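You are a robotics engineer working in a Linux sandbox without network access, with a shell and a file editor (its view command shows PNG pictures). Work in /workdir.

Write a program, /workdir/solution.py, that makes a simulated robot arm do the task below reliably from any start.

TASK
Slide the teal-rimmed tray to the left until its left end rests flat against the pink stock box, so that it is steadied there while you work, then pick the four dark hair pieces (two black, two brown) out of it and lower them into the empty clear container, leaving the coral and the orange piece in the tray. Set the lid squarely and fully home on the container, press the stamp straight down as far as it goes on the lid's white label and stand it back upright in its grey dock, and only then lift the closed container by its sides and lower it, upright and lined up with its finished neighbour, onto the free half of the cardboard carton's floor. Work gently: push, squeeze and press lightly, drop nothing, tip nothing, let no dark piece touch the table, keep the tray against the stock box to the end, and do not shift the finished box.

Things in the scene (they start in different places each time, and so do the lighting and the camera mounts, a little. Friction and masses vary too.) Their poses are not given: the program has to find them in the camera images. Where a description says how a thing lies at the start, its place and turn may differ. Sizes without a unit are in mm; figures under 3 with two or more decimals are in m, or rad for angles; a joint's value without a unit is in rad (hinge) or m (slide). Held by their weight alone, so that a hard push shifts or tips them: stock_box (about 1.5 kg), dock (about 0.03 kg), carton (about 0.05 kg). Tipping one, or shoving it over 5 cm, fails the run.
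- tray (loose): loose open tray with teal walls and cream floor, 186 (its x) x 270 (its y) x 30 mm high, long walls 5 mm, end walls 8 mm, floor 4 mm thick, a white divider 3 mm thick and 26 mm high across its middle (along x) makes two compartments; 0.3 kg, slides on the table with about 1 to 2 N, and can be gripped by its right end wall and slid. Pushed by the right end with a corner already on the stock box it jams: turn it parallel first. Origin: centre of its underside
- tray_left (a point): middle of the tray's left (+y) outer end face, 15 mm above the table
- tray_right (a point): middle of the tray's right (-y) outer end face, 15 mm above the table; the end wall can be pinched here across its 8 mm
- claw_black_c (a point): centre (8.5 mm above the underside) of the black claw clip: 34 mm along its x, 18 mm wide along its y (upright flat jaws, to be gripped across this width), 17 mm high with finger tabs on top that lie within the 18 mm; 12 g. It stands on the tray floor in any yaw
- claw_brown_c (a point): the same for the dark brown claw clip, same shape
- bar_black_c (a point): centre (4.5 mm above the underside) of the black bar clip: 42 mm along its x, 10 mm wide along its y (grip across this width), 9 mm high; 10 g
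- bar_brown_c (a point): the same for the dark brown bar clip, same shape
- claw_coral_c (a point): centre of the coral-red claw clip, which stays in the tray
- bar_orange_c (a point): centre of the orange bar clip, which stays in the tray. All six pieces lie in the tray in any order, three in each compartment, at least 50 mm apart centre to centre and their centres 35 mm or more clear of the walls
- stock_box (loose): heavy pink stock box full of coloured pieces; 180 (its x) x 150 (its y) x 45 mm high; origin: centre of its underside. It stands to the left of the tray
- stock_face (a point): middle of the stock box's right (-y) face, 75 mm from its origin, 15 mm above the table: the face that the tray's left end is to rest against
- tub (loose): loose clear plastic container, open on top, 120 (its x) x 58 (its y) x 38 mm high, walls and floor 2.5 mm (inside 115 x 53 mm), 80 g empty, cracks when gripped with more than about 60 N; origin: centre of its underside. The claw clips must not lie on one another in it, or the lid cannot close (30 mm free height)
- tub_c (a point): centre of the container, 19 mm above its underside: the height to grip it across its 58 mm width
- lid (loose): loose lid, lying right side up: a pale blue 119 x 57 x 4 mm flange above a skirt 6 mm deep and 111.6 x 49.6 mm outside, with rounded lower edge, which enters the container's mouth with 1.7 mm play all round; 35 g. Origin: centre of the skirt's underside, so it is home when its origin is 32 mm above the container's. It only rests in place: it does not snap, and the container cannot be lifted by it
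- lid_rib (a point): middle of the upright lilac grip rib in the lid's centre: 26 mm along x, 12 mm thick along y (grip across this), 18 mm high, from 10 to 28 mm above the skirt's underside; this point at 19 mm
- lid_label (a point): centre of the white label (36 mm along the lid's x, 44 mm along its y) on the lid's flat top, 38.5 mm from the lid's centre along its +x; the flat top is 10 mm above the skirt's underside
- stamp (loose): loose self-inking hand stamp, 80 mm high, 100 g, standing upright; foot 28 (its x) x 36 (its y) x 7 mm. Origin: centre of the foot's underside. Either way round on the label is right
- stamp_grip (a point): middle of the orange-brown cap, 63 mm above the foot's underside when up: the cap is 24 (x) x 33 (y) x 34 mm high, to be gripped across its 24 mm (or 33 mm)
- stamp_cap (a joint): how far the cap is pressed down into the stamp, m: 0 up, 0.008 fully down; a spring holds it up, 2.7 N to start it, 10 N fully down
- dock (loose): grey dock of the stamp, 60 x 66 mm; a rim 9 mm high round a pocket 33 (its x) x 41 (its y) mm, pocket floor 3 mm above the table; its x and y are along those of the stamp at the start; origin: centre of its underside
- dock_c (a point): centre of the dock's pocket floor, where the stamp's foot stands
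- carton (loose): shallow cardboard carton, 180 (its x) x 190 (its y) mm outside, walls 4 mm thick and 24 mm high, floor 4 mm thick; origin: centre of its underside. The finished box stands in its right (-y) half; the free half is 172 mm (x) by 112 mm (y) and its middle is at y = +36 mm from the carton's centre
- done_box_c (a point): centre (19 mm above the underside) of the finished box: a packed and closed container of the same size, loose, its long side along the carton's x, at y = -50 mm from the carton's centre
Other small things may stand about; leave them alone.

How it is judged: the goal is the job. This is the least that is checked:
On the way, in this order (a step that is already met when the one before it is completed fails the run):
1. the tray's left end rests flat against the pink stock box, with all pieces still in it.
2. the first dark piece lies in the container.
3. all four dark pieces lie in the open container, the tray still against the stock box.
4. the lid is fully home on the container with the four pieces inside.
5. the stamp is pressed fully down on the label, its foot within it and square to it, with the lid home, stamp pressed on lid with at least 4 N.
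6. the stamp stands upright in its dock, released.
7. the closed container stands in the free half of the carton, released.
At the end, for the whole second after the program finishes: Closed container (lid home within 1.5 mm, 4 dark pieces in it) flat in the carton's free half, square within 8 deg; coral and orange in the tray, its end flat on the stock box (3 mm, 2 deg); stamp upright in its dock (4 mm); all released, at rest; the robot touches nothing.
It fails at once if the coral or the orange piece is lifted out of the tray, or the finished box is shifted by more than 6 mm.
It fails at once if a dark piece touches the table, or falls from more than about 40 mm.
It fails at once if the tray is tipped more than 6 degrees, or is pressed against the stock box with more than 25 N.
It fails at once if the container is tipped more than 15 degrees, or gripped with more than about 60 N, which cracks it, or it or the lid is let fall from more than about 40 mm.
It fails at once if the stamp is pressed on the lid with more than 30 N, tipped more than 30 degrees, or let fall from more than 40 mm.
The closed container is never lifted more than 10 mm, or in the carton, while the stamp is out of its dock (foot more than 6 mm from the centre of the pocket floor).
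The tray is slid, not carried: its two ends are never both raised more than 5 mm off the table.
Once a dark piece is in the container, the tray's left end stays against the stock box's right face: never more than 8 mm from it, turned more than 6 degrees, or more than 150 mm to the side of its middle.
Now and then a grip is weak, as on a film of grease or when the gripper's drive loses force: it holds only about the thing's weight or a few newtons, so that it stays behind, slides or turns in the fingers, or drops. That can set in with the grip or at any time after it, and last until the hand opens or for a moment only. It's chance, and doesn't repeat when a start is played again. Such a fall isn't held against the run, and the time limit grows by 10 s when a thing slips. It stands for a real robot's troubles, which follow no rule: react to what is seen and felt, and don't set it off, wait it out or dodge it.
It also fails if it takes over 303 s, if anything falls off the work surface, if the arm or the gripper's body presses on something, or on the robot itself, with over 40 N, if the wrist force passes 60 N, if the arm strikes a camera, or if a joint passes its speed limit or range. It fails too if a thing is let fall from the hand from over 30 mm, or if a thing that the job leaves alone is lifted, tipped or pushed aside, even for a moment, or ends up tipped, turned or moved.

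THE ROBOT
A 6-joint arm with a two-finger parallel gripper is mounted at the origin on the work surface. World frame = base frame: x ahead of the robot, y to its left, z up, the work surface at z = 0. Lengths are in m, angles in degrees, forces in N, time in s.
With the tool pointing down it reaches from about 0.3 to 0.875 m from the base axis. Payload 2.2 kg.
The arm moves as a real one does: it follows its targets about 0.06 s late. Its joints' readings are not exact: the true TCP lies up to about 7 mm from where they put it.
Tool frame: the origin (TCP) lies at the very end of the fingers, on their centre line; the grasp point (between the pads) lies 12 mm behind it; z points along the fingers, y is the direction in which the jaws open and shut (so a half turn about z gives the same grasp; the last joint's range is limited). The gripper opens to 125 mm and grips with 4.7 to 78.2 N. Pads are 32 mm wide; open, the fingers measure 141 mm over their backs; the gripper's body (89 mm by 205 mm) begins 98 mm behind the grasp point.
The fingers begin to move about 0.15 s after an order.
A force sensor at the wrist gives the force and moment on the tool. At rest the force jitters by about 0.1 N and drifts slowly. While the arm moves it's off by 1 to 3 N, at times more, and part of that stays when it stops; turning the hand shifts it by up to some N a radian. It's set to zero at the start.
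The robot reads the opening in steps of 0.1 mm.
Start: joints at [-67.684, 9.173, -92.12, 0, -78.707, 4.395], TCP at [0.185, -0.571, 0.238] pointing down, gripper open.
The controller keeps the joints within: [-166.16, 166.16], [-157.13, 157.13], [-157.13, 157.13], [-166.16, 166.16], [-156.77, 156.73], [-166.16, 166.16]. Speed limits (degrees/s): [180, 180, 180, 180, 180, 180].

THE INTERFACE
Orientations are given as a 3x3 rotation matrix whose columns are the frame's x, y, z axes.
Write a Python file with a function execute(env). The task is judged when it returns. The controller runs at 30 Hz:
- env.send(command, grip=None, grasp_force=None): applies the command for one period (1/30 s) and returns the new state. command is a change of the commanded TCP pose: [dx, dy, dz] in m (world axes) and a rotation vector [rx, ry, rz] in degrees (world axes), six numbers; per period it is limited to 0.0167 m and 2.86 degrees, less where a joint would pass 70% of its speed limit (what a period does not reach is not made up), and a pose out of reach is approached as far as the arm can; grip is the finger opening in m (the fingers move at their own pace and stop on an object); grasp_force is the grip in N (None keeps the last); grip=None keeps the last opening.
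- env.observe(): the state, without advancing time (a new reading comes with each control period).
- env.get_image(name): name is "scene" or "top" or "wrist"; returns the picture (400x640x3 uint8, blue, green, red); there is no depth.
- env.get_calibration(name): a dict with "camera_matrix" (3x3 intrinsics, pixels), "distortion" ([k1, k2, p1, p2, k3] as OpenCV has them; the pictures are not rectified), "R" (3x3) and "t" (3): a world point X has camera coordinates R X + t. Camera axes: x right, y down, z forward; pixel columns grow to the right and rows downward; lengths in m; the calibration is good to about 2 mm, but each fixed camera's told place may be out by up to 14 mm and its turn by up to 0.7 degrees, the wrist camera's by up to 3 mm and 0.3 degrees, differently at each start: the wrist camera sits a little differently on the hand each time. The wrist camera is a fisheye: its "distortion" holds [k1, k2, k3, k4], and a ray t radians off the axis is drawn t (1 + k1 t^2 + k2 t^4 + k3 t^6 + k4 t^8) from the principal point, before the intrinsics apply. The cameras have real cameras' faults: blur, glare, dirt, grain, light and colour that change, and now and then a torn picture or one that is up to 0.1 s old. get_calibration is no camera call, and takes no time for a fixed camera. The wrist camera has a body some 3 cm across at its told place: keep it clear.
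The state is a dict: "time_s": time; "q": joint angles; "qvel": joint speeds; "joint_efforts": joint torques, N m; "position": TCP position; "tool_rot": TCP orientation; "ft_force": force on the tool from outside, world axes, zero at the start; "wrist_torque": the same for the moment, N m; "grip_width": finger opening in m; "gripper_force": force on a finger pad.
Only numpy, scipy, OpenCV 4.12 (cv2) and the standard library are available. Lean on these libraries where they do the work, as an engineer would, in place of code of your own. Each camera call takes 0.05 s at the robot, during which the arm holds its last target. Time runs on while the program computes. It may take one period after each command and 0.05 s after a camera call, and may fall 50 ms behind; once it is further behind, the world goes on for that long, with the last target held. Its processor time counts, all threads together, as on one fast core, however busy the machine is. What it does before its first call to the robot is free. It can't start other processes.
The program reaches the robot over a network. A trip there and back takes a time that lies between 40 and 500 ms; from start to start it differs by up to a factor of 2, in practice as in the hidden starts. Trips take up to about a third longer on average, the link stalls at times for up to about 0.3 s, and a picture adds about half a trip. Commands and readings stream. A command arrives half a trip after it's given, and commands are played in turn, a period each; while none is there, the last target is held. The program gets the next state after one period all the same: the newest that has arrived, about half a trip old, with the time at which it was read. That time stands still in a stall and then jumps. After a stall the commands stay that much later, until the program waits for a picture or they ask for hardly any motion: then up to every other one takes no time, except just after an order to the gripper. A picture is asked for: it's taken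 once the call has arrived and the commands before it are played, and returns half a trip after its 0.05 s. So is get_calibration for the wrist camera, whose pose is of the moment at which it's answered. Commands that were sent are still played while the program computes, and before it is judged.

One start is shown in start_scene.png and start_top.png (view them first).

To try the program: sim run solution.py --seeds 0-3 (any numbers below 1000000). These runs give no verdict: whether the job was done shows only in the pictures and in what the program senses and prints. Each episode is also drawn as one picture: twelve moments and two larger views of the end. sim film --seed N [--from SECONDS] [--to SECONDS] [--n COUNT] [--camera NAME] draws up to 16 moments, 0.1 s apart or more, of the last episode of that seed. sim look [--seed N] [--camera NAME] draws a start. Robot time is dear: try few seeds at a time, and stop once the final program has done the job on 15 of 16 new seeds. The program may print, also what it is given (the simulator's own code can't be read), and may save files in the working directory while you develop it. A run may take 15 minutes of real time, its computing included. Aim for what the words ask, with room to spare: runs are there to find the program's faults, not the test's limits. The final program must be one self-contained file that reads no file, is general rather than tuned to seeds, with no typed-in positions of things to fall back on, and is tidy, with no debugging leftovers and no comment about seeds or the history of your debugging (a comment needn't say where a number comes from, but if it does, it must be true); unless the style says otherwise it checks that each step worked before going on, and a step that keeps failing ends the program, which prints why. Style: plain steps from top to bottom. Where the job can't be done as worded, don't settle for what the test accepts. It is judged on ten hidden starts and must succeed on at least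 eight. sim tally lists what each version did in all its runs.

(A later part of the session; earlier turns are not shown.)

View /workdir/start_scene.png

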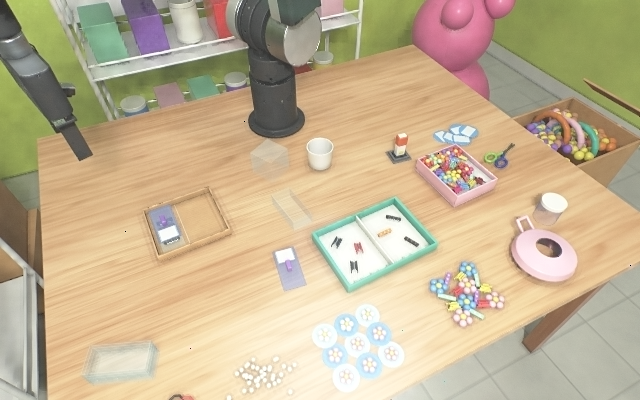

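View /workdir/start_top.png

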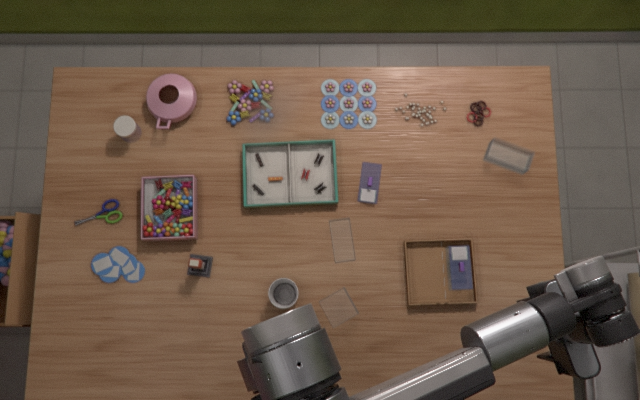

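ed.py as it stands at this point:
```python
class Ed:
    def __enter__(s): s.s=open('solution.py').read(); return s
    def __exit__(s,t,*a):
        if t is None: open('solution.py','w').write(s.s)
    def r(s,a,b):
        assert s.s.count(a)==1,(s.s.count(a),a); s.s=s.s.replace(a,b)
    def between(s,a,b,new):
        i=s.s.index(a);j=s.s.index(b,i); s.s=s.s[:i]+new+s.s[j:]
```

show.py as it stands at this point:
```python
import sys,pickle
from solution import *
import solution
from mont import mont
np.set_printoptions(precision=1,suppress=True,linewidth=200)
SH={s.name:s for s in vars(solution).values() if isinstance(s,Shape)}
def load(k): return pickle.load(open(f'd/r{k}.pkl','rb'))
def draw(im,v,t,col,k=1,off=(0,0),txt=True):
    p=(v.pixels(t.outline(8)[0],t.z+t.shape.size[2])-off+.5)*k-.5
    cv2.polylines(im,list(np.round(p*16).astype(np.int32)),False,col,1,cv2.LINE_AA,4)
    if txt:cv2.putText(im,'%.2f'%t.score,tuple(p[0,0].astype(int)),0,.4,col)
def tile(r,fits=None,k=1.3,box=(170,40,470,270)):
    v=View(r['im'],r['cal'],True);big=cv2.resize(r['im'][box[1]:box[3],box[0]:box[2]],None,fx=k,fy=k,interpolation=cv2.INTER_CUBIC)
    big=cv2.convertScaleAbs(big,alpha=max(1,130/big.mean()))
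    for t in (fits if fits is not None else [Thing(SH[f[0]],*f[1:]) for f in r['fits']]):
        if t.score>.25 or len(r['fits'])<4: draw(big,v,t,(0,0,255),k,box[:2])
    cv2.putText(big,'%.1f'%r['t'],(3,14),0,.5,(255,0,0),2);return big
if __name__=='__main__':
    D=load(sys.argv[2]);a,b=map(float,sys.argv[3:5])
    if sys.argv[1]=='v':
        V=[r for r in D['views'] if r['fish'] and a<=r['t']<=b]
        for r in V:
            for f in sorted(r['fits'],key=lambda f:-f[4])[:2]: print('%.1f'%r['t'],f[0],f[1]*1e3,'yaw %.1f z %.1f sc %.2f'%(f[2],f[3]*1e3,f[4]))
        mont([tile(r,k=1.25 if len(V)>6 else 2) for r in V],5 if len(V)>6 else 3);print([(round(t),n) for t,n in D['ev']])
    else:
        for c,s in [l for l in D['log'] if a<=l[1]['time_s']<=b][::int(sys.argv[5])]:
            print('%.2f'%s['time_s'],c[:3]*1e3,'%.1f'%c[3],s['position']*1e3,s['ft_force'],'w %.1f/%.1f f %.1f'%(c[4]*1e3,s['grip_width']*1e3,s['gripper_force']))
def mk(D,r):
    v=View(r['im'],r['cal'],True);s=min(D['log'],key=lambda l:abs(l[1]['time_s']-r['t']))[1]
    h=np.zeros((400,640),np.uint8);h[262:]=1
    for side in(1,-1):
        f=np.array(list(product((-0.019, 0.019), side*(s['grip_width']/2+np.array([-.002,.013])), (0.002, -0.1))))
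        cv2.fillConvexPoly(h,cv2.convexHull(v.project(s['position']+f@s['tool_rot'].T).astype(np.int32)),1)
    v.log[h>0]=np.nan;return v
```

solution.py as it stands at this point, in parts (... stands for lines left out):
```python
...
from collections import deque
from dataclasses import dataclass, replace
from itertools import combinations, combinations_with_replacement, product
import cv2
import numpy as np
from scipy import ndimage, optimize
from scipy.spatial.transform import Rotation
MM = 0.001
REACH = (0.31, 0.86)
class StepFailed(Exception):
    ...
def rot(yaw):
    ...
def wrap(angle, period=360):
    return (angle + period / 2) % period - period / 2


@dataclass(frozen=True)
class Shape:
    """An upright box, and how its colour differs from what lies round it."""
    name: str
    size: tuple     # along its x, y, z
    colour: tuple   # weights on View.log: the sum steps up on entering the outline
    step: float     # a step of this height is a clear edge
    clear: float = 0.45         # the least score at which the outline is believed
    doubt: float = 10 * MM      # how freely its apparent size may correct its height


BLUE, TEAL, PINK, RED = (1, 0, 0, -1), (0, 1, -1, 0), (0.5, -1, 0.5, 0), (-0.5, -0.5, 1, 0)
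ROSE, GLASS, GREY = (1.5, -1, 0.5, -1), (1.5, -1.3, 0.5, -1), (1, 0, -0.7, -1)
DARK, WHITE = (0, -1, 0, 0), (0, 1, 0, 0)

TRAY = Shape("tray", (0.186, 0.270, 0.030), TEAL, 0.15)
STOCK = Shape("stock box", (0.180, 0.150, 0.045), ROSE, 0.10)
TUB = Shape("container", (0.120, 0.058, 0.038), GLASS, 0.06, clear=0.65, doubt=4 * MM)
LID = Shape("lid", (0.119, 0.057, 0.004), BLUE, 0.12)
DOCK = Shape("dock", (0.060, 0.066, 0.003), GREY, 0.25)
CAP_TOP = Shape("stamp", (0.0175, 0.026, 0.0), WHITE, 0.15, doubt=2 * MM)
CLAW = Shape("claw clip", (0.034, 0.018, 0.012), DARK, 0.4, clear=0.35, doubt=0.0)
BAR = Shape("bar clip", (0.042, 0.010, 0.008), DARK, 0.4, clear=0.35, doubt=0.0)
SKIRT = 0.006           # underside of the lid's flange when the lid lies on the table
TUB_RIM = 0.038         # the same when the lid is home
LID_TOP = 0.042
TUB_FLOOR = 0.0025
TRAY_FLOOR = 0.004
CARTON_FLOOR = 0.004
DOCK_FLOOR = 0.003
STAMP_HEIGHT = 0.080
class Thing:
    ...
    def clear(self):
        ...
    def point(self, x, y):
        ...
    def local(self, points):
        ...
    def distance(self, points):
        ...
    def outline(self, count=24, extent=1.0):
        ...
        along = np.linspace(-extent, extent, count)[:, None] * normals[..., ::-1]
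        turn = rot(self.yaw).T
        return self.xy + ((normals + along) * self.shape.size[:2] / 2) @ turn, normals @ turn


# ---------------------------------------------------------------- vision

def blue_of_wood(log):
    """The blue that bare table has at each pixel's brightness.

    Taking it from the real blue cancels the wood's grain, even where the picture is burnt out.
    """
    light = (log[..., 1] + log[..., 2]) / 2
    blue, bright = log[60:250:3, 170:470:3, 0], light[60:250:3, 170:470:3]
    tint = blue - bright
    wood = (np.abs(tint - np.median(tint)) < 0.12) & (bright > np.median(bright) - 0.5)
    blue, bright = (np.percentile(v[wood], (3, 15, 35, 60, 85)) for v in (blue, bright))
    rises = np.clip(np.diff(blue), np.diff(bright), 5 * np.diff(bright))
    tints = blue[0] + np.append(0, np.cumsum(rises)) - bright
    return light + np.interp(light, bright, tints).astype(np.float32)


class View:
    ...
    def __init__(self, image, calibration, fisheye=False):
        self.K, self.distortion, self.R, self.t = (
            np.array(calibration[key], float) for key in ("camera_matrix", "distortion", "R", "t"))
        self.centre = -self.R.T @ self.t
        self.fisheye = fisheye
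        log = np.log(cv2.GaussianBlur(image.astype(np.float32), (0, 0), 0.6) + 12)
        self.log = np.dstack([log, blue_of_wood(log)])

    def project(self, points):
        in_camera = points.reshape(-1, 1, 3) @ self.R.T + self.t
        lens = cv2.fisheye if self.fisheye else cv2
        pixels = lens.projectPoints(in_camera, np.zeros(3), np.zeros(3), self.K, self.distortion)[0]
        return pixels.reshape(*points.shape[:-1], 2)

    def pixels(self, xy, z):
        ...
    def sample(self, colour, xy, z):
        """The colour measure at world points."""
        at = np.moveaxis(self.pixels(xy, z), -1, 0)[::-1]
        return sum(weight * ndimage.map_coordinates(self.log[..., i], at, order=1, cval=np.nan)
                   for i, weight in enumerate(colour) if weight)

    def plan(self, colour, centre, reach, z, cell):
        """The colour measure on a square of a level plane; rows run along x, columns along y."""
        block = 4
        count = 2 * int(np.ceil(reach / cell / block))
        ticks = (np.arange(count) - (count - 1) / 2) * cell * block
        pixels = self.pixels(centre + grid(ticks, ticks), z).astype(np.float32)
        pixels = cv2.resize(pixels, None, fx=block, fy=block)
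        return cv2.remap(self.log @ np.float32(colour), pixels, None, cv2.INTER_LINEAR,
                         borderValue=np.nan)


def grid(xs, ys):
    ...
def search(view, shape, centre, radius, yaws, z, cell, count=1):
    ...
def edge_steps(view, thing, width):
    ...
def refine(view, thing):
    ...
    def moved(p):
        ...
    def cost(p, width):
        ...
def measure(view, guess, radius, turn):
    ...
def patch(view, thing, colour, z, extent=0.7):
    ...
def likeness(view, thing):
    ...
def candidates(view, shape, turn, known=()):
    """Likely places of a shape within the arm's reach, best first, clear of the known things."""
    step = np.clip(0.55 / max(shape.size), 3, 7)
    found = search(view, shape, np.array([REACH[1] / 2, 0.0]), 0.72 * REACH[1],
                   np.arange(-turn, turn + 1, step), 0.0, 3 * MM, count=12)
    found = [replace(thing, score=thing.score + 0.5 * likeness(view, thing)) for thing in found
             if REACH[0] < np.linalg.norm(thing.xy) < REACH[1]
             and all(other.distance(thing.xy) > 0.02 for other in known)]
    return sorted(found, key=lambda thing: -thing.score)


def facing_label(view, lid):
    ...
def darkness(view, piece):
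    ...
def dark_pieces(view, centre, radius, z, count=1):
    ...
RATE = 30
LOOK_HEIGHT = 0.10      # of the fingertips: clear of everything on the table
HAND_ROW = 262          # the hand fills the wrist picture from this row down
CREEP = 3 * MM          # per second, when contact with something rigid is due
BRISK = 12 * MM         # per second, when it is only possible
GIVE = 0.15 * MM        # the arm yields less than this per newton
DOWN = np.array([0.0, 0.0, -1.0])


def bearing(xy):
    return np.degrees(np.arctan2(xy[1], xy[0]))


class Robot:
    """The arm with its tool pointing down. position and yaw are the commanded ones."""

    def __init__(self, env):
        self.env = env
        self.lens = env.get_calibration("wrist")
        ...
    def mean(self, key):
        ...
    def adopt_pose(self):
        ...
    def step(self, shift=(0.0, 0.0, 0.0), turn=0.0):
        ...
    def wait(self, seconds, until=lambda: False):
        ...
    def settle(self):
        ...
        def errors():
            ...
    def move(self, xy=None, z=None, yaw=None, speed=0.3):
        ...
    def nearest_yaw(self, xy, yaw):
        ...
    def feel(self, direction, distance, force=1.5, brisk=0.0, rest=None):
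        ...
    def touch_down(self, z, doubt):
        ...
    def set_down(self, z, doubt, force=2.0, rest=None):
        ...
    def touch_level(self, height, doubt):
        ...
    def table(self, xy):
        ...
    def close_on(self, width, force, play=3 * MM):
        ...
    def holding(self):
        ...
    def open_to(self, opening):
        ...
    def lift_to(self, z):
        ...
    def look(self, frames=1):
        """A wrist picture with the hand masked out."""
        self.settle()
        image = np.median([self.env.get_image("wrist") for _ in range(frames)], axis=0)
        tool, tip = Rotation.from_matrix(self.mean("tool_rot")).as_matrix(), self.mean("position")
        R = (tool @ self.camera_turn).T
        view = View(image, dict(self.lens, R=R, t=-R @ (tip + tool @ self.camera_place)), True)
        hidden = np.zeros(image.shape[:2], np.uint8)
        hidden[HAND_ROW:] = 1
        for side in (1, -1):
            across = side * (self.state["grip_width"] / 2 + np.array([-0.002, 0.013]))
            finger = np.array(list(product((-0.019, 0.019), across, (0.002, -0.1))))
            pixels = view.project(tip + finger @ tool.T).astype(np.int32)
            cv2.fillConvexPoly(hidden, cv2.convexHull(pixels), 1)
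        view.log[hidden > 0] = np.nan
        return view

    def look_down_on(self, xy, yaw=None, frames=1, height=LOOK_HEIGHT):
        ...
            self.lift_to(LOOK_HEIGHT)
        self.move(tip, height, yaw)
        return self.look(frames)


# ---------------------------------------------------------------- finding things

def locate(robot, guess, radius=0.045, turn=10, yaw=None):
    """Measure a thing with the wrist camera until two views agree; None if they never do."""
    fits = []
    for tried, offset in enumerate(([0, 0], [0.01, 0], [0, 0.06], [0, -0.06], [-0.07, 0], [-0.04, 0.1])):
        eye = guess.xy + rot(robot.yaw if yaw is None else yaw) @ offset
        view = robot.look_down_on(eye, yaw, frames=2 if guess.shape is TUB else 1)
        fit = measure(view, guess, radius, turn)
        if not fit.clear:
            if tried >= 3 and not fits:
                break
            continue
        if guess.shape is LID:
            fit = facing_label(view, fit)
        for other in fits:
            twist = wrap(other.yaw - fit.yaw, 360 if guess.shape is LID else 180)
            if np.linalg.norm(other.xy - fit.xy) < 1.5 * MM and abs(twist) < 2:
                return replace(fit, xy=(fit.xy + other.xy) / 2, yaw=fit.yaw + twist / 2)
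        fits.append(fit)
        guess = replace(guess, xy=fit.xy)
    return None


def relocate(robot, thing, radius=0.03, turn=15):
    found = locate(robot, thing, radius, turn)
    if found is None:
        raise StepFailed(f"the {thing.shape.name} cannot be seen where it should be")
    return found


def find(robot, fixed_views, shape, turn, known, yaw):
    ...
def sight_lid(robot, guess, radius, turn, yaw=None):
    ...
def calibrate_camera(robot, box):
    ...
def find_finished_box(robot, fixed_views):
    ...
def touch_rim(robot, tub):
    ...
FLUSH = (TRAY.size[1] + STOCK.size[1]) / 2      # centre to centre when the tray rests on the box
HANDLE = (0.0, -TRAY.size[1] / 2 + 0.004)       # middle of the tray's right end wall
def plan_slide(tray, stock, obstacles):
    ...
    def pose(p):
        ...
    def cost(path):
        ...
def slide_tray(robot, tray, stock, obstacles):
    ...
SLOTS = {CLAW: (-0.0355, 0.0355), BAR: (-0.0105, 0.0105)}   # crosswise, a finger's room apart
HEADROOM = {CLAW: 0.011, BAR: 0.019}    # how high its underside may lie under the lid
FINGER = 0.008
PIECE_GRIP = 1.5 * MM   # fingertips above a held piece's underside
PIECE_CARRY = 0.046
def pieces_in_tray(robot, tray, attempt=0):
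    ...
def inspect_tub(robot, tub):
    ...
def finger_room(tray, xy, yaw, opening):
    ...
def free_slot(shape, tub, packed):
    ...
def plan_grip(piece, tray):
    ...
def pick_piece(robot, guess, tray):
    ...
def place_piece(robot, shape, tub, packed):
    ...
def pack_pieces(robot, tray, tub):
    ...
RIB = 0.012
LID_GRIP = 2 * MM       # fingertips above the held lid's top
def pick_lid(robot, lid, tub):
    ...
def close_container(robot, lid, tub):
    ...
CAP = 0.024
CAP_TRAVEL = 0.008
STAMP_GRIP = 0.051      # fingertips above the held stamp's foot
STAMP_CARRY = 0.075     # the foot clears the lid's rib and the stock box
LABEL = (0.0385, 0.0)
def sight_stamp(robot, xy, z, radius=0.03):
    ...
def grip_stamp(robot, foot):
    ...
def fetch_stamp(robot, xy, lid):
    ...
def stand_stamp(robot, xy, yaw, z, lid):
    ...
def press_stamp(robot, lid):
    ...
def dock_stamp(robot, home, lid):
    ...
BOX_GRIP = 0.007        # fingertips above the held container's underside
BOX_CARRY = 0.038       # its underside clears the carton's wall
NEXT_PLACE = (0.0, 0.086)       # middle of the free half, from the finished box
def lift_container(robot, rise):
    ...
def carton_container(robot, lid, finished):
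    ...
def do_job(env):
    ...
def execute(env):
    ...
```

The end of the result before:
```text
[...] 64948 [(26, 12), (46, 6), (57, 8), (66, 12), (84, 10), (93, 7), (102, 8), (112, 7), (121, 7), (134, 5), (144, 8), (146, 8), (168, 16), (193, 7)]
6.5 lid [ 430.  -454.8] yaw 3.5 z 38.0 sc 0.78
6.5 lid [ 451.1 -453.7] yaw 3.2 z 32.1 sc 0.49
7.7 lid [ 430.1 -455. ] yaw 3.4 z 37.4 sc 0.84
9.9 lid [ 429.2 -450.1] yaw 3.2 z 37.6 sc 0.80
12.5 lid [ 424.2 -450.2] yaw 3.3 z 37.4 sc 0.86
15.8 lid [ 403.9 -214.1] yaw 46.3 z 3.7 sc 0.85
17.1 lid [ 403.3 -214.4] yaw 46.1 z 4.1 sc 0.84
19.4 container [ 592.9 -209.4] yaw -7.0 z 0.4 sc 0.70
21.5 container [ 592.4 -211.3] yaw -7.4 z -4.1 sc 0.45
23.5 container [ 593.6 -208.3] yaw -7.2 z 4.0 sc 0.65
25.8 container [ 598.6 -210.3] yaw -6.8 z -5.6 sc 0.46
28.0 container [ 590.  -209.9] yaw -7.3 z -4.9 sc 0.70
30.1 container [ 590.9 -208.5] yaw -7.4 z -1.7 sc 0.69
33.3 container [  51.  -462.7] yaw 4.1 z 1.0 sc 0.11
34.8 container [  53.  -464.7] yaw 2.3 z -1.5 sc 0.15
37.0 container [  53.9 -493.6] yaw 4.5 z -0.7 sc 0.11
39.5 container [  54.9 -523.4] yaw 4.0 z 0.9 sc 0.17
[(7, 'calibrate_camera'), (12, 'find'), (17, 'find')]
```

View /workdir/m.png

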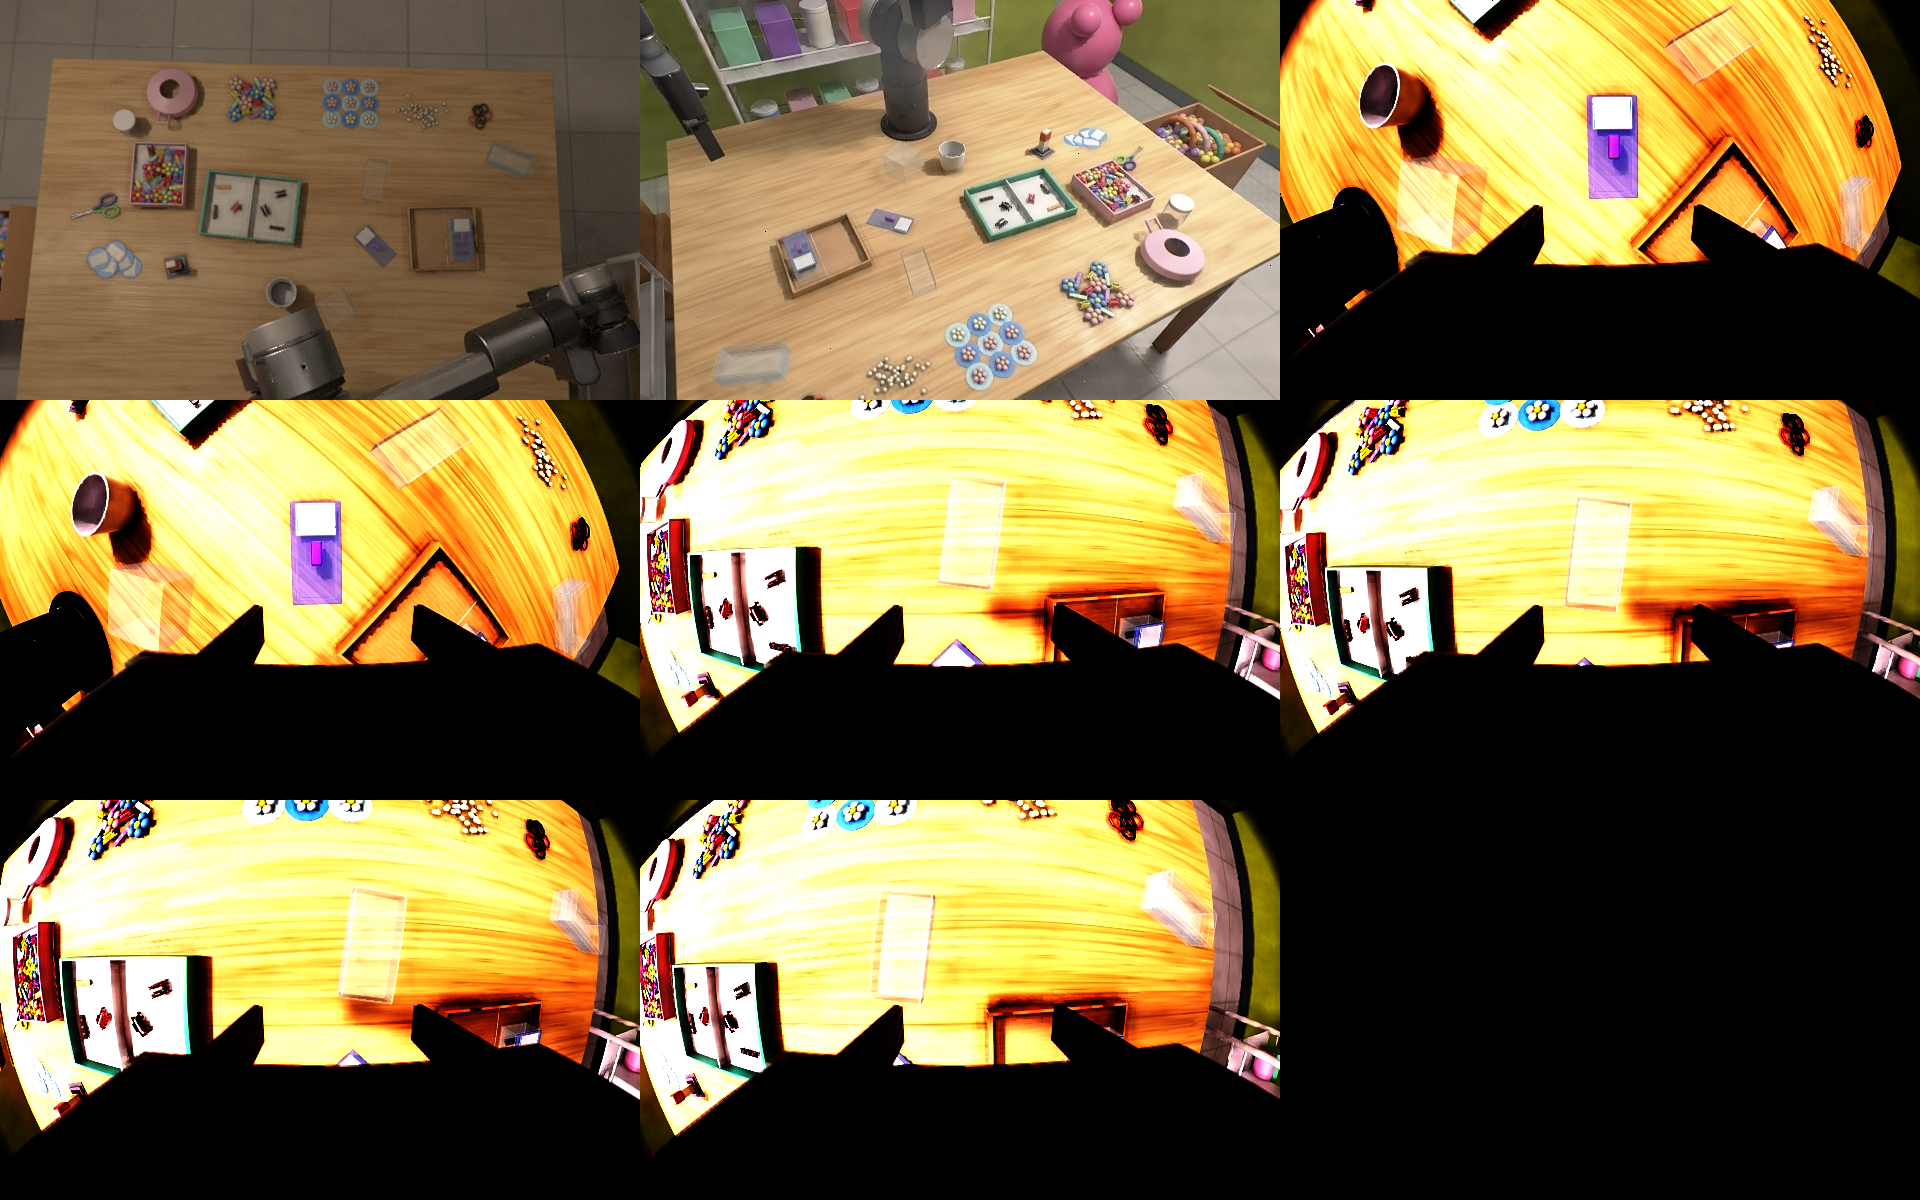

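```bash
cd /workdir; cat > t7.py <<'E'
from show import *
S={}
for k in '06779 43177 10384 64948 16607 53964'.split():
    D=load(k);S[k]=[(mk(D,r),Thing(TUB,*r['fits'][0][1:])) for r in D['views'] if r['fits'] and r['fits'][0][0]=='container' and r['fits'][0][4]>.4]
for col,st in((GLASS,.06),((1.5,-2,.5,-1),.06),((2,-2,1,-1),.06),((1.5,-1.3,-.2,-1),.07),((1,-1,-.5,-1),.07),((1.5,-3,2,-1),.08)):
    print(col)
    for k,V in S.items():
        F=[measure(v,replace(o,shape=replace(TUB,colour=col,step=st),z=0),.045,10) for v,o in V];X=np.array([f.xy for f in F])*1e3
        print('  ',k,np.median(X,0),np.linalg.norm(X-np.median(X,0),axis=1),'%.2f %.2f'%(min(f.score for f in F),np.median([f.score for f in F])))
E
python3 t7.py
```

```text
(1.5, -1.3, 0.5, -1)
   06779 [ 594.1 -209.5] [  1.4   2.4   1.3   4.6   4.1   3.4   0.3   4.7   1.3   4.2 562.  562.3 546.7] 0.27 0.46
   43177 [ 641. -156.] [ 7.2  6.9  7.   7.3  8.4  9.   8.8 11. ] 0.52 0.65
   10384 [625.  -57.6] [0.1 0.1 0.6 1.  0.3 0.6 0.3 0.7] 0.81 0.86
   64948 [ 406.2 -119.3] [0.2 1.  0.3 0.3 0.6 0.6 0.7 0.3] 0.69 0.83
   16607 [ 614.8 -124. ] [0.7 0.2 0.3 0.2 0.2 0.6 0.6 0.5] 0.97 0.99
   53964 [ 414.4 -241.2] [0.6 0.7 0.2 0.2 0.6 0.3 0.1 0.5] 0.98 0.99
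(1.5, -2, 0.5, -1)
   06779 [ 595.  -209.6] [  1.8   1.7   0.4   1.5   5.1   4.5   0.8   1.3   0.7   1.6 548.4 550.8 545.6] 0.36 0.58
   43177 [ 641.  -155.9] [ 8.1  7.5  7.7  7.5  8.5  8.9  8.7 11.4] 0.52 0.69
   10384 [625.4 -57.4] [0.3 0.2 0.3 0.2 0.3 0.7 0.3 0.4] 0.83 0.85
   64948 [ 406.5 -119.4] [0.  0.8 0.2 0.4 0.5 0.4 0.7 0.2] 0.71 0.83
   16607 [ 614.7 -124. ] [0.6 0.2 0.3 0.4 0.3 0.7 0.7 0.6] 0.98 0.99
   53964 [ 414.4 -241.5] [0.3 0.8 0.4 0.1 0.4 0.5 0.3 0.4] 0.97 0.99
(2, -2, 1, -1)
   06779 [ 594.  -209.4] [  1.3   2.7   1.3   4.5   3.9   3.2   0.3   4.9   1.3   4.5 562.1 559.6 546.1] 0.30 0.56
   43177 [ 634.4 -156.5] [ 0.9  0.4 13.8 13.7  1.7 15.8  1.6  4.4] 0.57 0.69
   10384 [624.2 -57.8] [0.2 0.3 0.5 0.4 0.8 1.  0.9 0.6] 0.90 0.92
   64948 [ 406.  -119.2] [0.1 1.1 0.5 0.4 0.8 0.5 0.7 0.5] 0.74 0.91
   16607 [ 614.9 -123.8] [0.6 0.1 0.1 0.2 0.2 0.7 0.6 0.4] 0.97 0.98
   53964 [ 414.4 -241.1] [0.5 0.7 0.2 0.3 0.6 0.3 0.2 0.4] 0.98 0.99
(1.5, -1.3, -0.2, -1)
   06779 [ 594.  -209.5] [  1.1   2.4   1.3   4.6   4.    3.3   0.3   4.8   1.4   4.3 551.5 551.  546.2] 0.38 0.52
   43177 [ 641.3 -155.6] [ 7.5  7.3  7.3 10.5  8.7  8.6  8.3 11.6] 0.47 0.61
   10384 [625.3 -57.5] [0.3 0.1 0.3 1.3 0.3 0.7 0.2 0.4] 0.75 0.82
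   64948 [ 406.3 -119.4] [0.3 1.  0.3 0.4 0.6 0.3 0.7 0.6] 0.64 0.78
   16607 [ 614.8 -124. ] [0.6 0.2 0.3 0.3 0.3 0.7 0.7 0.5] 0.98 1.00
   53964 [ 414.3 -241.3] [0.4 0.7 0.4 0.2 0.5 0.5 0.2 0.5] 0.99 0.99
(1, -1, -0.5, -1)
   06779 [ 594.7 -209.8] [  1.5   2.6   0.2   1.1   5.    4.5   0.7   2.2   0.4   1.1 547.2 551.  560.1] 0.24 0.47
   43177 [ 634.5 -156.4] [ 2.1  1.2 14.1 17.5  1.2 15.3  1.5  5.1] 0.36 0.48
   10384 [625.6 -57.3] [0.3 0.3 0.4 0.4 0.3 0.7 0.4 0.4] 0.61 0.65
   64948 [ 406.9 -119.5] [0.1 0.5 0.2 0.5 0.4 0.2 0.5 0.2] 0.53 0.61
   16607 [ 614.7 -124.1] [0.6 0.2 0.4 0.3 0.4 0.6 0.5 0.5] 0.97 1.00
   53964 [ 414.5 -241.4] [ 0.5  0.8  0.2  0.2  0.5  0.3  0.4 46.1] 0.67 0.98
(1.5, -3, 2, -1)
   06779 [ 594.8 -209.8] [  1.5   1.8   0.2   1.2   5.1   4.6   0.5   1.3   0.3   1.  547.3 548.8 545.7] 0.29 0.50
   43177 [ 632.6 -156.6] [ 0.9  0.7 16.1 15.9  0.5  4.9  3.3  3.3] 0.47 0.73
   10384 [625.4 -57.5] [0.2 0.1 0.4 0.3 0.3 1.1 0.2 1.4] 0.60 0.72
   64948 [ 406.9 -119.4] [0.  0.6 0.2 0.2 0.4 0.7 0.5 0.1] 0.47 0.71
   16607 [ 614.7 -124.1] [0.7 0.2 0.3 0.3 0.3 0.7 0.6 0.6] 0.66 0.79
   53964 [ 414.5 -241.5] [ 0.5  0.8  0.2  0.3  0.4  0.3  0.3 46.1] 0.49 0.65
```

```bash
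cd /workdir; cat > t8.py <<'E'
from show import *
def nv(a): 
    lo,hi=np.nanpercentile(a[40:-40,40:-40],[3,93]);return np.uint8(np.clip(np.nan_to_num((a-lo)/(hi-lo+.01)),0,1)*255)
out=[]
for k,xy,I in(('06779',(.594,-.2095),(0,1,3)),('43177',(.634,-.157),(0,2,3))):
    D=load(k);V=[r for r in D['views'] if r['fits'] and r['fits'][0][0]=='container']
    print([(round(r['t']),(r['fits'][0][1]*1e3).round(1).tolist(),round(r['fits'][0][4],2)) for r in V])
    for i in I:
        v=mk(D,V[i]);out+=[nv(v.plan(w,np.array(xy),.085,.038,.0006)) for w in((1,0,0,0),(0,-1,0,0),(0,0,-1,0),GLASS,PINK,(.25,-1,0,0))]
mont(out,6)
E
python3 t8.py
```

View /workdir/m.png

```text
[(19, [592.9, -209.4], 0.7), (22, [592.4, -211.3], 0.45), (24, [593.6, -208.3], 0.65), (26, [598.6, -210.3], 0.46), (28, [590.0, -209.9], 0.7), (30, [590.9, -208.5], 0.69), (33, [51.0, -462.7], 0.11), (35, [53.0, -464.7], 0.15), (37, [53.9, -493.6], 0.11), (39, [54.9, -523.4], 0.17), (43, [594.0, -209.7], 0.56), (44, [598.3, -211.6], 0.45), (46, [593.3, -208.4], 0.64), (49, [598.3, -210.3], 0.43), (52, [617.8, 347.6], 0.4), (54, [618.1, 349.4], 0.47), (56, [617.1, 349.7], 0.39), (58, [619.0, 336.5], 0.44)]
[(18, [633.9, -157.3], 0.73), (20, [633.7, -156.4], 0.73), (69, [651.8, -154.8], 0.54), (86, [651.8, -154.9], 0.53), (104, [635.0, -156.9], 0.73), (123, [649.5, -154.2], 0.49), (125, [631.0, -156.8], 0.78), (127, [630.0, -156.9], 0.82)]
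```

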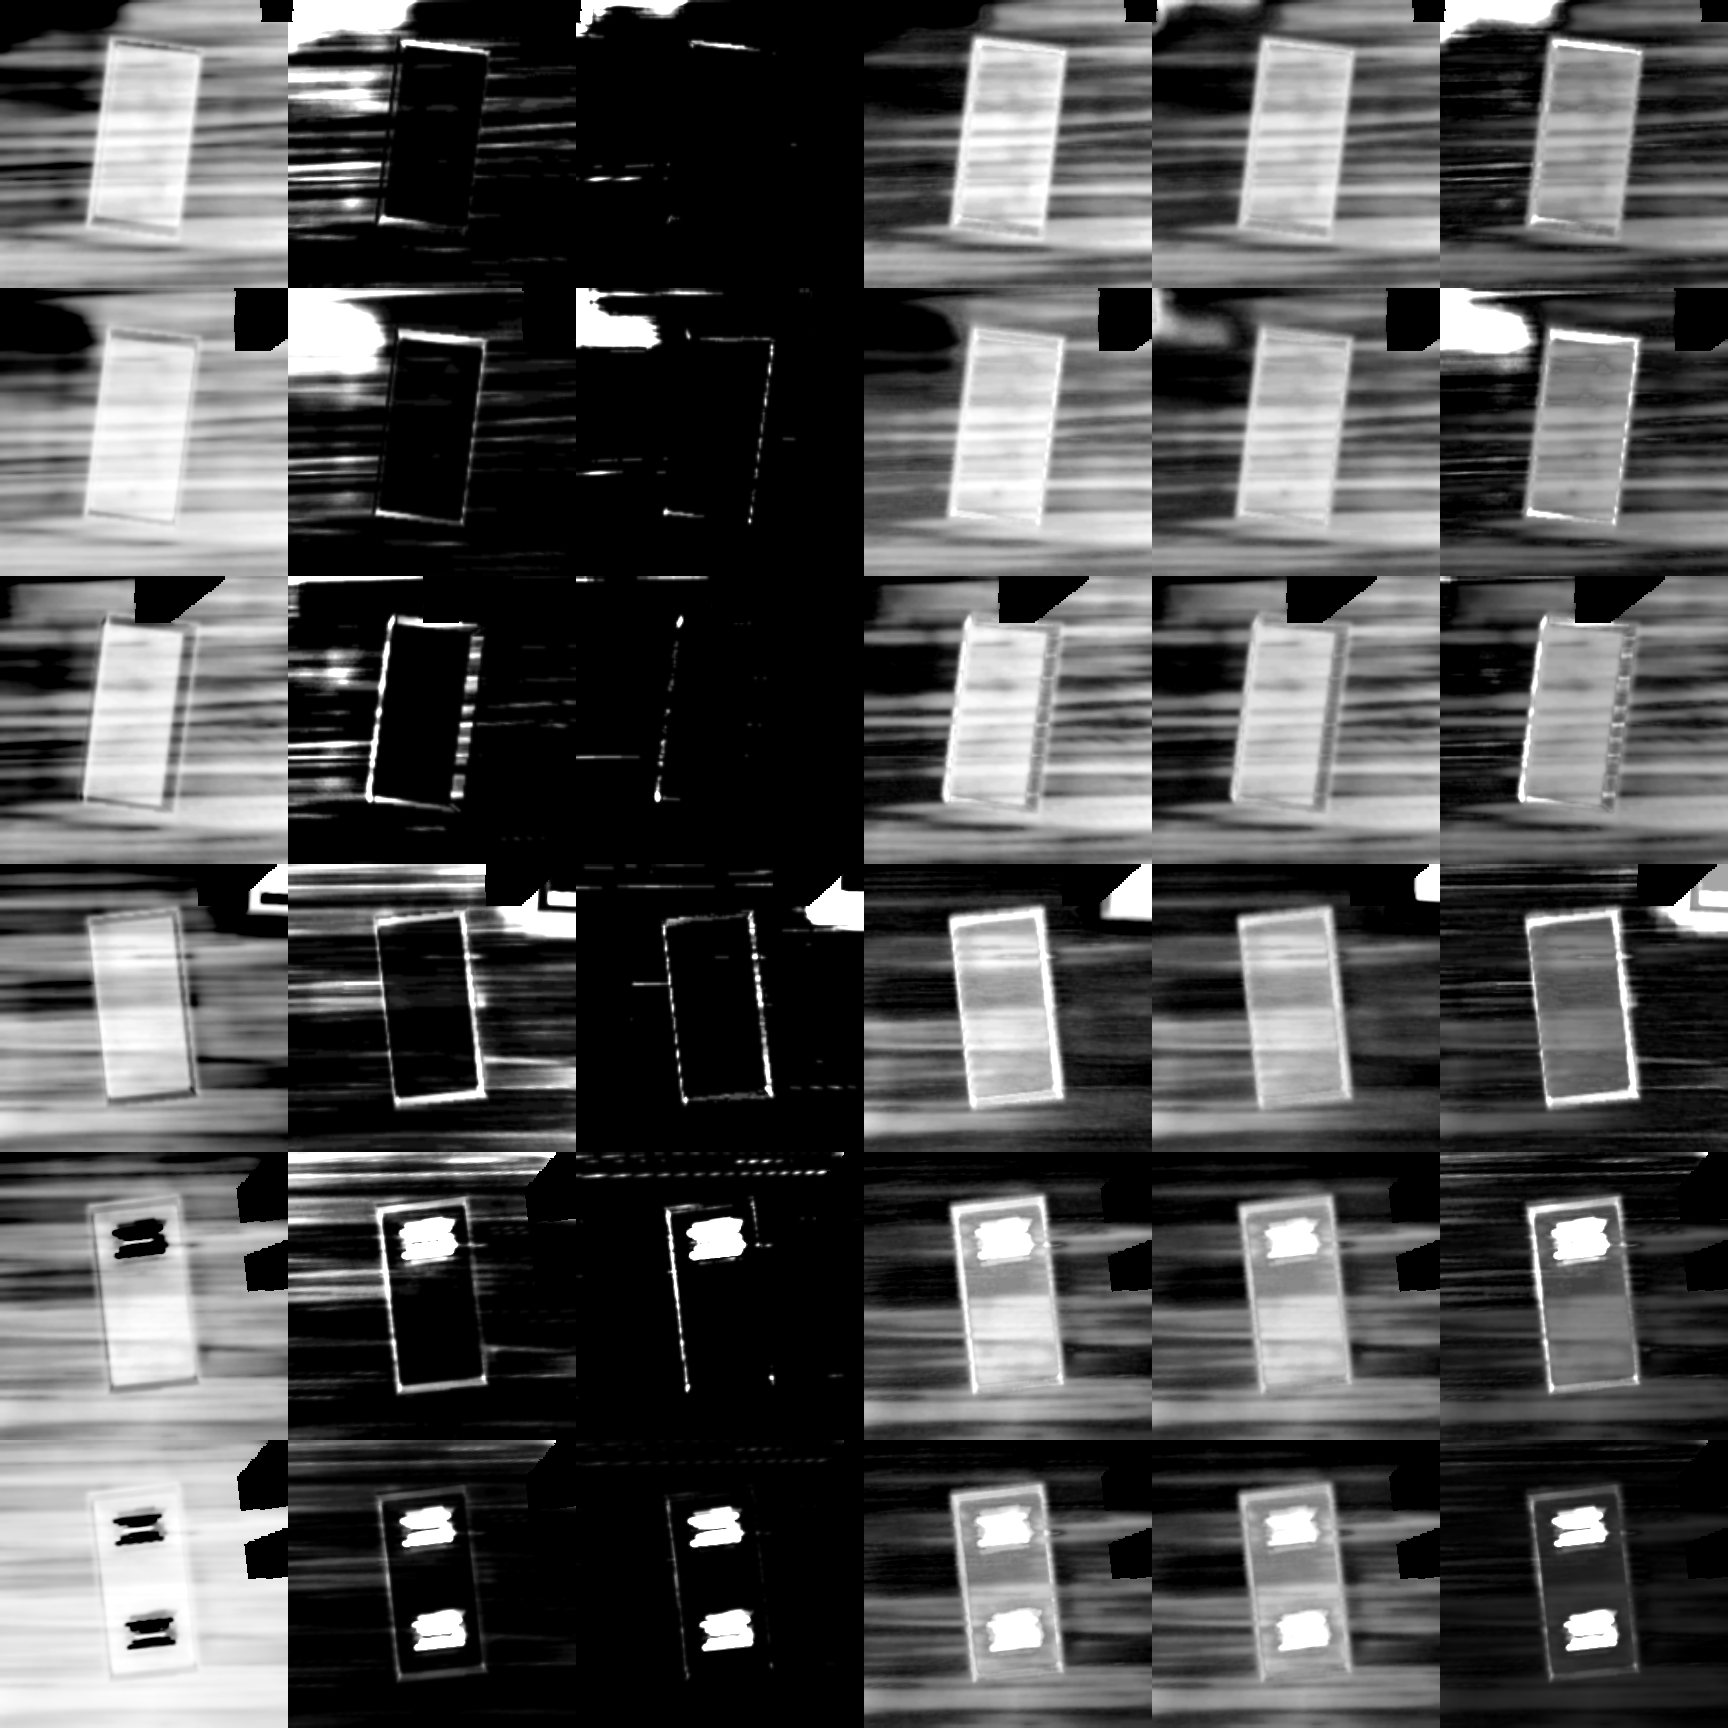

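```bash
cd /workdir; python3 - <<'E'
from ed import *
import re
with Ed() as e:
    e.between("BLUE, TEAL, PINK","TRAY = ","")
    e.r("    colour: tuple   # weights on View.log: the sum steps up","    colour: str     # the colour measure that steps up")
    e.between("def blue_of_wood","    def project",'''def blue_of_wood(blue, light):
    """The blue that bare table has at each pixel's brightness; taking it off cancels the grain."""
    blue, bright = blue[MIDDLE], light[MIDDLE]
    tint = blue - bright
    wood = (np.abs(tint - np.median(tint)) < 0.12) & (bright > np.median(bright) - 0.5)
    if not wood.any():
        return light
    blue, bright = (np.percentile(v[wood], (3, 15, 35, 60, 85)) for v in (blue, bright))
    rises = np.clip(np.diff(blue), np.diff(bright), 5 * np.diff(bright))
    tints = blue[0] + np.append(0, np.cumsum(rises)) - bright
    return light + np.interp(light, bright, tints).astype(np.float32)


def colour_measures(image):
    """Named measures of colour. They are logarithmic, so their steps hardly depend on the light."""
    b, g, r = cv2.split(np.log(cv2.GaussianBlur(image.astype(np.float32), (0, 0), 0.6) + 12))
    blue, pink = b - blue_of_wood(b, (g + r) / 2), (b + r) / 2 - g
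    glass = blue + pink - 0.3 * g
    if np.median(image[MIDDLE][..., 1]) > 251:
        # On a burnt-out table a clear wall is a faint dip in green, which dark things would swamp.
        glass = b - 4 * g
        dark = cv2.dilate(np.uint8(image[..., 1] < 190), np.ones((7, 7))) > 0
        glass[dark] = np.median(glass[MIDDLE]) + 0.05
    return {"blue": blue, "pink": pink, "rose": blue + pink, "glass": glass, "grey": blue - 0.7 * r,
            "teal": g - r, "red": r - (b + g) / 2, "white": g, "dark": -g}


class View:
    """A picture with the pose of the camera that took it. Hidden pixels are NaN."""

    def __init__(self, image, calibration, fisheye=False):
        self.K, self.distortion, self.R, self.t = (
            np.array(calibration[key], float) for key in ("camera_matrix", "distortion", "R", "t"))
        self.centre = -self.R.T @ self.t
        self.fisheye = fisheye
        self.colours = colour_measures(image)

    def hide(self, mask):
        for values in self.colours.values():
            values[mask] = np.nan

''')
    e.r("-- vision\n\n","-- vision\n\nMIDDLE = np.s_[60:250:3, 170:470:3]     # the part of a picture that shows mostly table\n\n\n")
    e.between("        return sum(weight * ndimage","\n    def plan","        return ndimage.map_coordinates(self.colours[colour], at, order=1, cval=np.nan)\n")
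    e.r("self.log @ np.float32(colour), pixels, None, cv2.INTER_LINEAR,\n                         borderValue","self.colours[colour], pixels, None, cv2.INTER_LINEAR, borderValue")
    e.r("view.log[hidden > 0] = np.nan","view.hide(hidden > 0)")
    e.s=re.sub(r"\b(BLUE|TEAL|PINK|RED|ROSE|GLASS|GREY|DARK|WHITE)\b",lambda m:'"%s"'%m[1].lower(),e.s)
    e.r("if REACH[0] < np.linalg.norm(thing.xy) < REACH[1]\n","if REACH[0] < np.linalg.norm(thing.xy) < REACH[1] and abs(bearing(thing.xy)) < 70\n")
    e.r("within the arm's reach, best first","in reach ahead of the arm, best first")
    e.r('''def bearing(xy):
    return np.degrees(np.arctan2(xy[1], xy[0]))


''','')
    e.r("def wrap(",'''def bearing(xy):
    return np.degrees(np.arctan2(xy[1], xy[0]))


def wrap(''')
    e.between("def locate(","def relocate",'''VIEWPOINTS = ((0, 0), (0.01, 0), (0, 0.05), (-0.02, -0.05), (-0.06, 0), (-0.03, 0.09))


def locate(robot, guess, radius=0.045, turn=10, yaw=None):
    """Measure a thing with the wrist camera until two clear views agree, or four faint ones.

    None if they never do. The viewpoint shifts to get away from glare and dirt on the lens.
    """
    fits = []
    period = 360 if guess.shape is LID else 180
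    for tried, offset in enumerate(VIEWPOINTS):
        if tried == 4 and not fits:
            break
        eye = guess.xy + rot(robot.yaw if yaw is None else yaw) @ offset
        view = robot.look_down_on(eye, yaw, frames=2 if guess.shape is TUB else 1)
        fit = measure(view, guess, radius, turn)
        if fit.score < 0.75 * fit.shape.clear:
            continue
        fits.append(facing_label(view, fit) if guess.shape is LID else fit)
        if fit.clear:
            guess = replace(guess, xy=fit.xy)
        for pool, needed, spread in (([f for f in fits if f.clear], 2, 1.5 * MM), (fits, 4, 3 * MM)):
            for one in pool:
                group = [f for f in pool if np.linalg.norm(f.xy - one.xy) < spread
                         and abs(wrap(f.yaw - one.yaw, period)) < 2]
                if len(group) >= needed:
                    twist = np.mean([wrap(f.yaw - one.yaw, period) for f in group])
                    return replace(one, xy=np.median([f.xy for f in group], axis=0), yaw=one.yaw + twist)
    return None


''')
E
sed -i 's/v.log\[h>0\]=np.nan/v.hide(h>0)/' show.py
sed -i "s/^for col,st in.*/for col,st in(('glass',.06),):/" t7.py; python3 t7.py; sed -n '/-- the lid$/,$p' solution.py
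```

```text
glass
   06779 [ 595.  -210.2] [  1.4   1.5   0.    0.5   5.3   5.4   0.9   2.3   0.4   0.5 546.3 546.2 545.4] 0.17 0.44
   43177 [ 633.6 -156.2] [ 1.7  1.5  1.8 14.2  1.3  6.4  2.9  3.7] 0.40 0.82
   10384 [625.6 -57.5] [0.8 0.1 0.5 0.6 0.6 0.6 0.9 0.6] 0.50 0.68
   64948 [ 406.2 -119.3] [0.2 1.  0.3 0.3 0.6 0.6 0.7 0.5] 0.69 0.83
   16607 [ 614.8 -124. ] [0.7 0.2 0.3 0.2 0.2 0.6 0.6 0.5] 0.97 0.99
   53964 [ 414.4 -241.2] [0.6 0.6 0.2 0.2 0.6 0.3 0.1 0.5] 0.98 0.99
# ---------------------------------------------------------------- the lid

RIB = 0.012
LID_GRIP = 2 * MM       # fingertips above the held lid's top


def pick_lid(robot, lid, tub):
    """Lift the lid by its rib; the hand's yaw for setting it down, or None if it did not come up."""
    # Where the wrist's range allows, the label goes to the far end, like the finished box's.
    yaw = bearing(lid.xy) + wrap(lid.yaw - bearing(lid.xy))
    if abs(yaw - bearing(lid.xy)) > 160:
        yaw = robot.nearest_yaw(lid.xy, yaw)
    robot.opening = RIB + 0.016
    robot.move(lid.xy, 0.085, yaw)
    on_table = lid.z < SKIRT + 0.01
    top = robot.table(lid.xy) + LID.size[2] + (SKIRT if on_table else lid.z)
    if robot.touch_down(top, (4 if on_table else 10) * MM):
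        robot.lift_to(robot.position[2] + LID_GRIP)
        if robot.close_on(RIB, 12):
            robot.lift_to(robot.table(tub.xy) + LID_TOP + 0.022)
            if robot.holding():
                return wrap(tub.yaw, 180)
    robot.open_to(RIB + 0.016)
    return None


def close_container(robot, lid, tub):
    for attempt in range(4):
        yaw = pick_lid(robot, lid, tub)
        if yaw is not None:
            if attempt and tub.distance(lid.xy) < 0.04:
                robot.lift_to(LOOK_HEIGHT)
                tub = locate(robot, tub, 0.03, 15, yaw + 90) or tub
            home = robot.table(tub.xy) + LID_TOP
            robot.move(tub.xy, yaw=yaw, speed=0.15)
            if robot.holding():
                robot.lift_to(home + LID_GRIP + SKIRT + 2 * MM)
                robot.feel(DOWN, SKIRT + 5 * MM, force=3.0)
                robot.open_to(RIB + 0.016)
                # The open fingers press the lid home either side of the rib, and feel its height.
                felt = robot.feel(DOWN, 0.012, force=3.0)
                proud = robot.position[2] - home
                print(f"lid: its top is {proud / MM:.1f} mm above home")
                if felt and abs(proud) < 1.0 * MM:
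                    return relocate(robot, Thing(LID, tub.xy, tub.yaw, TUB_RIM))
        print("lid: not home, looking for it again")
        last = robot.lost_at if robot.state["grip_width"] < RIB else robot.position[:2]
        lid = relocate(robot, sight_lid(robot, replace(lid, xy=last), 0.09, 90))
    raise StepFailed("the lid does not go home on the container")


# ---------------------------------------------------------------- the stamp

CAP = 0.024
CAP_TRAVEL = 0.008
STAMP_GRIP = 0.051      # fingertips above the held stamp's foot
STAMP_CARRY = 0.075     # the foot clears the lid's rib and the stock box
LABEL = (0.0385, 0.0)


def sight_stamp(robot, xy, z, radius=0.03):
    """The stamp standing upright near xy, its foot at height z; None if it is not there."""
    robot.lift_to(max(robot.position[2], z + STAMP_HEIGHT + 0.017))
    view = robot.look_down_on(xy, height=z + STAMP_HEIGHT + 0.017)
    stamp = measure(view, Thing(CAP_TOP, xy, 0.0, z + STAMP_HEIGHT), radius, 90)
    return replace(stamp, z=z) if stamp.clear else None


def grip_stamp(robot, foot):
    """Grip the cap of the stamp that stands under the hand with its foot at this height."""
    robot.open_to(CAP + 0.016)
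    robot.lift_to(robot.table(robot.position[:2]) + foot + STAMP_GRIP)
    return robot.close_on(CAP, 25)


def fetch_stamp(robot, xy, lid):
    """Find the stamp near xy and grip it; the hand's place and yaw."""
    for _ in range(3):
        stamp = sight_stamp(robot, xy, LID_TOP if lid.distance(xy) < 0 else DOCK_FLOOR, 0.06)
        if stamp is not None:
            robot.opening = CAP + 0.016
            robot.move(stamp.xy, yaw=robot.nearest_yaw(stamp.xy, stamp.yaw + 90))
            if grip_stamp(robot, stamp.z):
                return stamp
            robot.open_to(CAP + 0.016)
    raise StepFailed("the stamp is not standing where it can be gripped")


def stand_stamp(robot, xy, yaw, z, lid):
    """Carry the held stamp to xy and lower it until its foot touches; the force before it did."""
    for _ in range(3):
        robot.lift_to(STAMP_CARRY + STAMP_GRIP)
        if robot.holding():
            robot.move(xy, yaw=robot.nearest_yaw(xy, yaw + 90), speed=0.2)
        if robot.holding():
            robot.lift_to(robot.table(xy) + z + STAMP_GRIP + 0.018)
            robot.settle()
            rest = robot.mean("ft_force")
            if robot.set_down(robot.table(xy) + z + STAMP_GRIP, 3 * MM, 2.5, rest) and robot.holding():
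                return rest
        print("stamp: it slipped out of the fingers")
        place = robot.position[:2] if robot.holding() else robot.lost_at
        robot.open_to(CAP + 0.016)
        fetch_stamp(robot, place, lid)
    raise StepFailed("the stamp keeps slipping out of the fingers")


def press_stamp(robot, lid):
    rest = stand_stamp(robot, lid.point(*LABEL), lid.yaw, LID_TOP, lid)
    for _ in range(3):
        top = robot.position[2]
        # The spring takes 10 N fully down, so more than that means that the cap is at its stop.
        if robot.feel(DOWN, CAP_TRAVEL + 3 * MM, force=12.5, rest=rest):
            travel = top - robot.position[2]
            robot.step(DOWN * 12.5 * GIVE)
            robot.wait(0.7)
            force = (robot.mean("ft_force") - rest)[2]
            print(f"stamp: pressed {travel / MM:.1f} mm with {force:.1f} N")
            if travel > CAP_TRAVEL - 2 * MM:
                robot.lift_to(top)
                return
        print("stamp: the press did not reach the stop, gripping it anew")
        robot.lift_to(robot.position[2] + CAP_TRAVEL)
        grip_stamp(robot, LID_TOP)
    raise StepFailed("the stamp cannot be pressed fully down")


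def dock_stamp(robot, home, lid):
    for _ in range(3):
        stand_stamp(robot, home.xy, home.yaw, DOCK_FLOOR, lid)
        robot.open_to(CAP + 0.016)
        stamp = sight_stamp(robot, home.xy, DOCK_FLOOR)
        if stamp is not None:
            off = np.linalg.norm(stamp.xy - home.xy)
            print(f"stamp: stands {off / MM:.1f} mm from where it stood")
            if off < 2.8 * MM and abs(wrap(stamp.yaw - home.yaw, 180)) < 7:
                return
        fetch_stamp(robot, home.xy, lid)
    raise StepFailed("the stamp does not stand in its dock")


# ---------------------------------------------------------------- the carton

BOX_GRIP = 0.007        # fingertips above the held container's underside
BOX_CARRY = 0.038       # its underside clears the carton's wall
NEXT_PLACE = (0.0, 0.086)       # middle of the free half, from the finished box


def lift_container(robot, rise):
    """Raise the gripped container; whether its lid was seen to come up with the hand."""
    z = robot.position[2] - BOX_GRIP + TUB_RIM
    before = refine(robot.look(), Thing(LID, robot.position[:2], robot.yaw, z))
    robot.lift_to(robot.position[2] + rise)
    after = refine(robot.look(), replace(before, z=before.z + rise))
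    return robot.holding() and abs(after.z - before.z - rise) < 5 * MM and after.score > before.score / 2


def carton_container(robot, lid, finished):
    goal, wide = finished.point(*NEXT_PLACE), TUB.size[1] + 0.012
    floor = 0.0
    for _ in range(4):
        robot.opening = wide
        robot.move(lid.xy, LOOK_HEIGHT, robot.nearest_yaw(lid.xy, lid.yaw))
        robot.lift_to(robot.table(lid.xy) + floor + BOX_GRIP)
        if robot.close_on(TUB.size[1], 18) and lift_container(robot, BOX_CARRY - floor):
            robot.move(goal, yaw=robot.nearest_yaw(goal, finished.yaw), speed=0.12)
            floor = CARTON_FLOOR
        if robot.holding():
            robot.set_down(robot.table(robot.position[:2]) + floor + BOX_GRIP, 4 * MM, force=3.0)
        place = robot.position[:2] if robot.holding() else robot.lost_at
        robot.open_to(wide)
        lid = relocate(robot, Thing(LID, place, robot.yaw, TUB_RIM + floor), 0.06, 30)
        off, twist = finished.local(lid.xy) - NEXT_PLACE, wrap(lid.yaw - finished.yaw, 180)
        print(f"container: {np.linalg.norm(off) / MM:.1f} mm and {twist:.1f} degrees from its place")
        if np.linalg.norm(off) < 6 * MM and abs(twist) < 3:
            return
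    raise StepFailed("the container does not stand in its place in the carton")


# ---------------------------------------------------------------- the job

def do_job(env):
    fixed_views = [View(np.median([env.get_image(name) for _ in range(3)], axis=0),
                        env.get_calibration(name)) for name in ("top", "scene")]
    robot = Robot(env)

    # 1. Find everything.
    finished = calibrate_camera(robot, find_finished_box(robot, fixed_views))
    lid = replace(find(robot, fixed_views, LID, 90, [finished], yaw=45), z=SKIRT)
    tub = find(robot, fixed_views, TUB, 30, [finished, lid], yaw=0)
    touch_rim(robot, tub)
    dock = find(robot, fixed_views, DOCK, 45, [finished, lid, tub], yaw=0)
    stock = find(robot, fixed_views, STOCK, 18, [], yaw=0)
    tray = find(robot, fixed_views, TRAY, 18, [], yaw=0)

    # 2. Slide the tray against the stock box.
    tray = slide_tray(robot, tray, stock, [dock, tub, lid])

    # 3. Move the dark pieces into the container.
    tub = pack_pieces(robot, tray, tub)

    # 4. Set the lid on it.
    lid = close_container(robot, lid, locate(robot, tub, 0.012, 6, yaw=0) or tub)

    # 5. Stamp the label, and stand the stamp back in its dock.
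    home = fetch_stamp(robot, dock.xy, lid)
    press_stamp(robot, lid)
    dock_stamp(robot, home, lid)

    # 6. Put the container in the carton.
    carton_container(robot, lid, finished)


def execute(env):
    try:
        do_job(env)
        print("Done.")
    except StepFailed as failure:
        print(f"Stopped: {failure}.")
```

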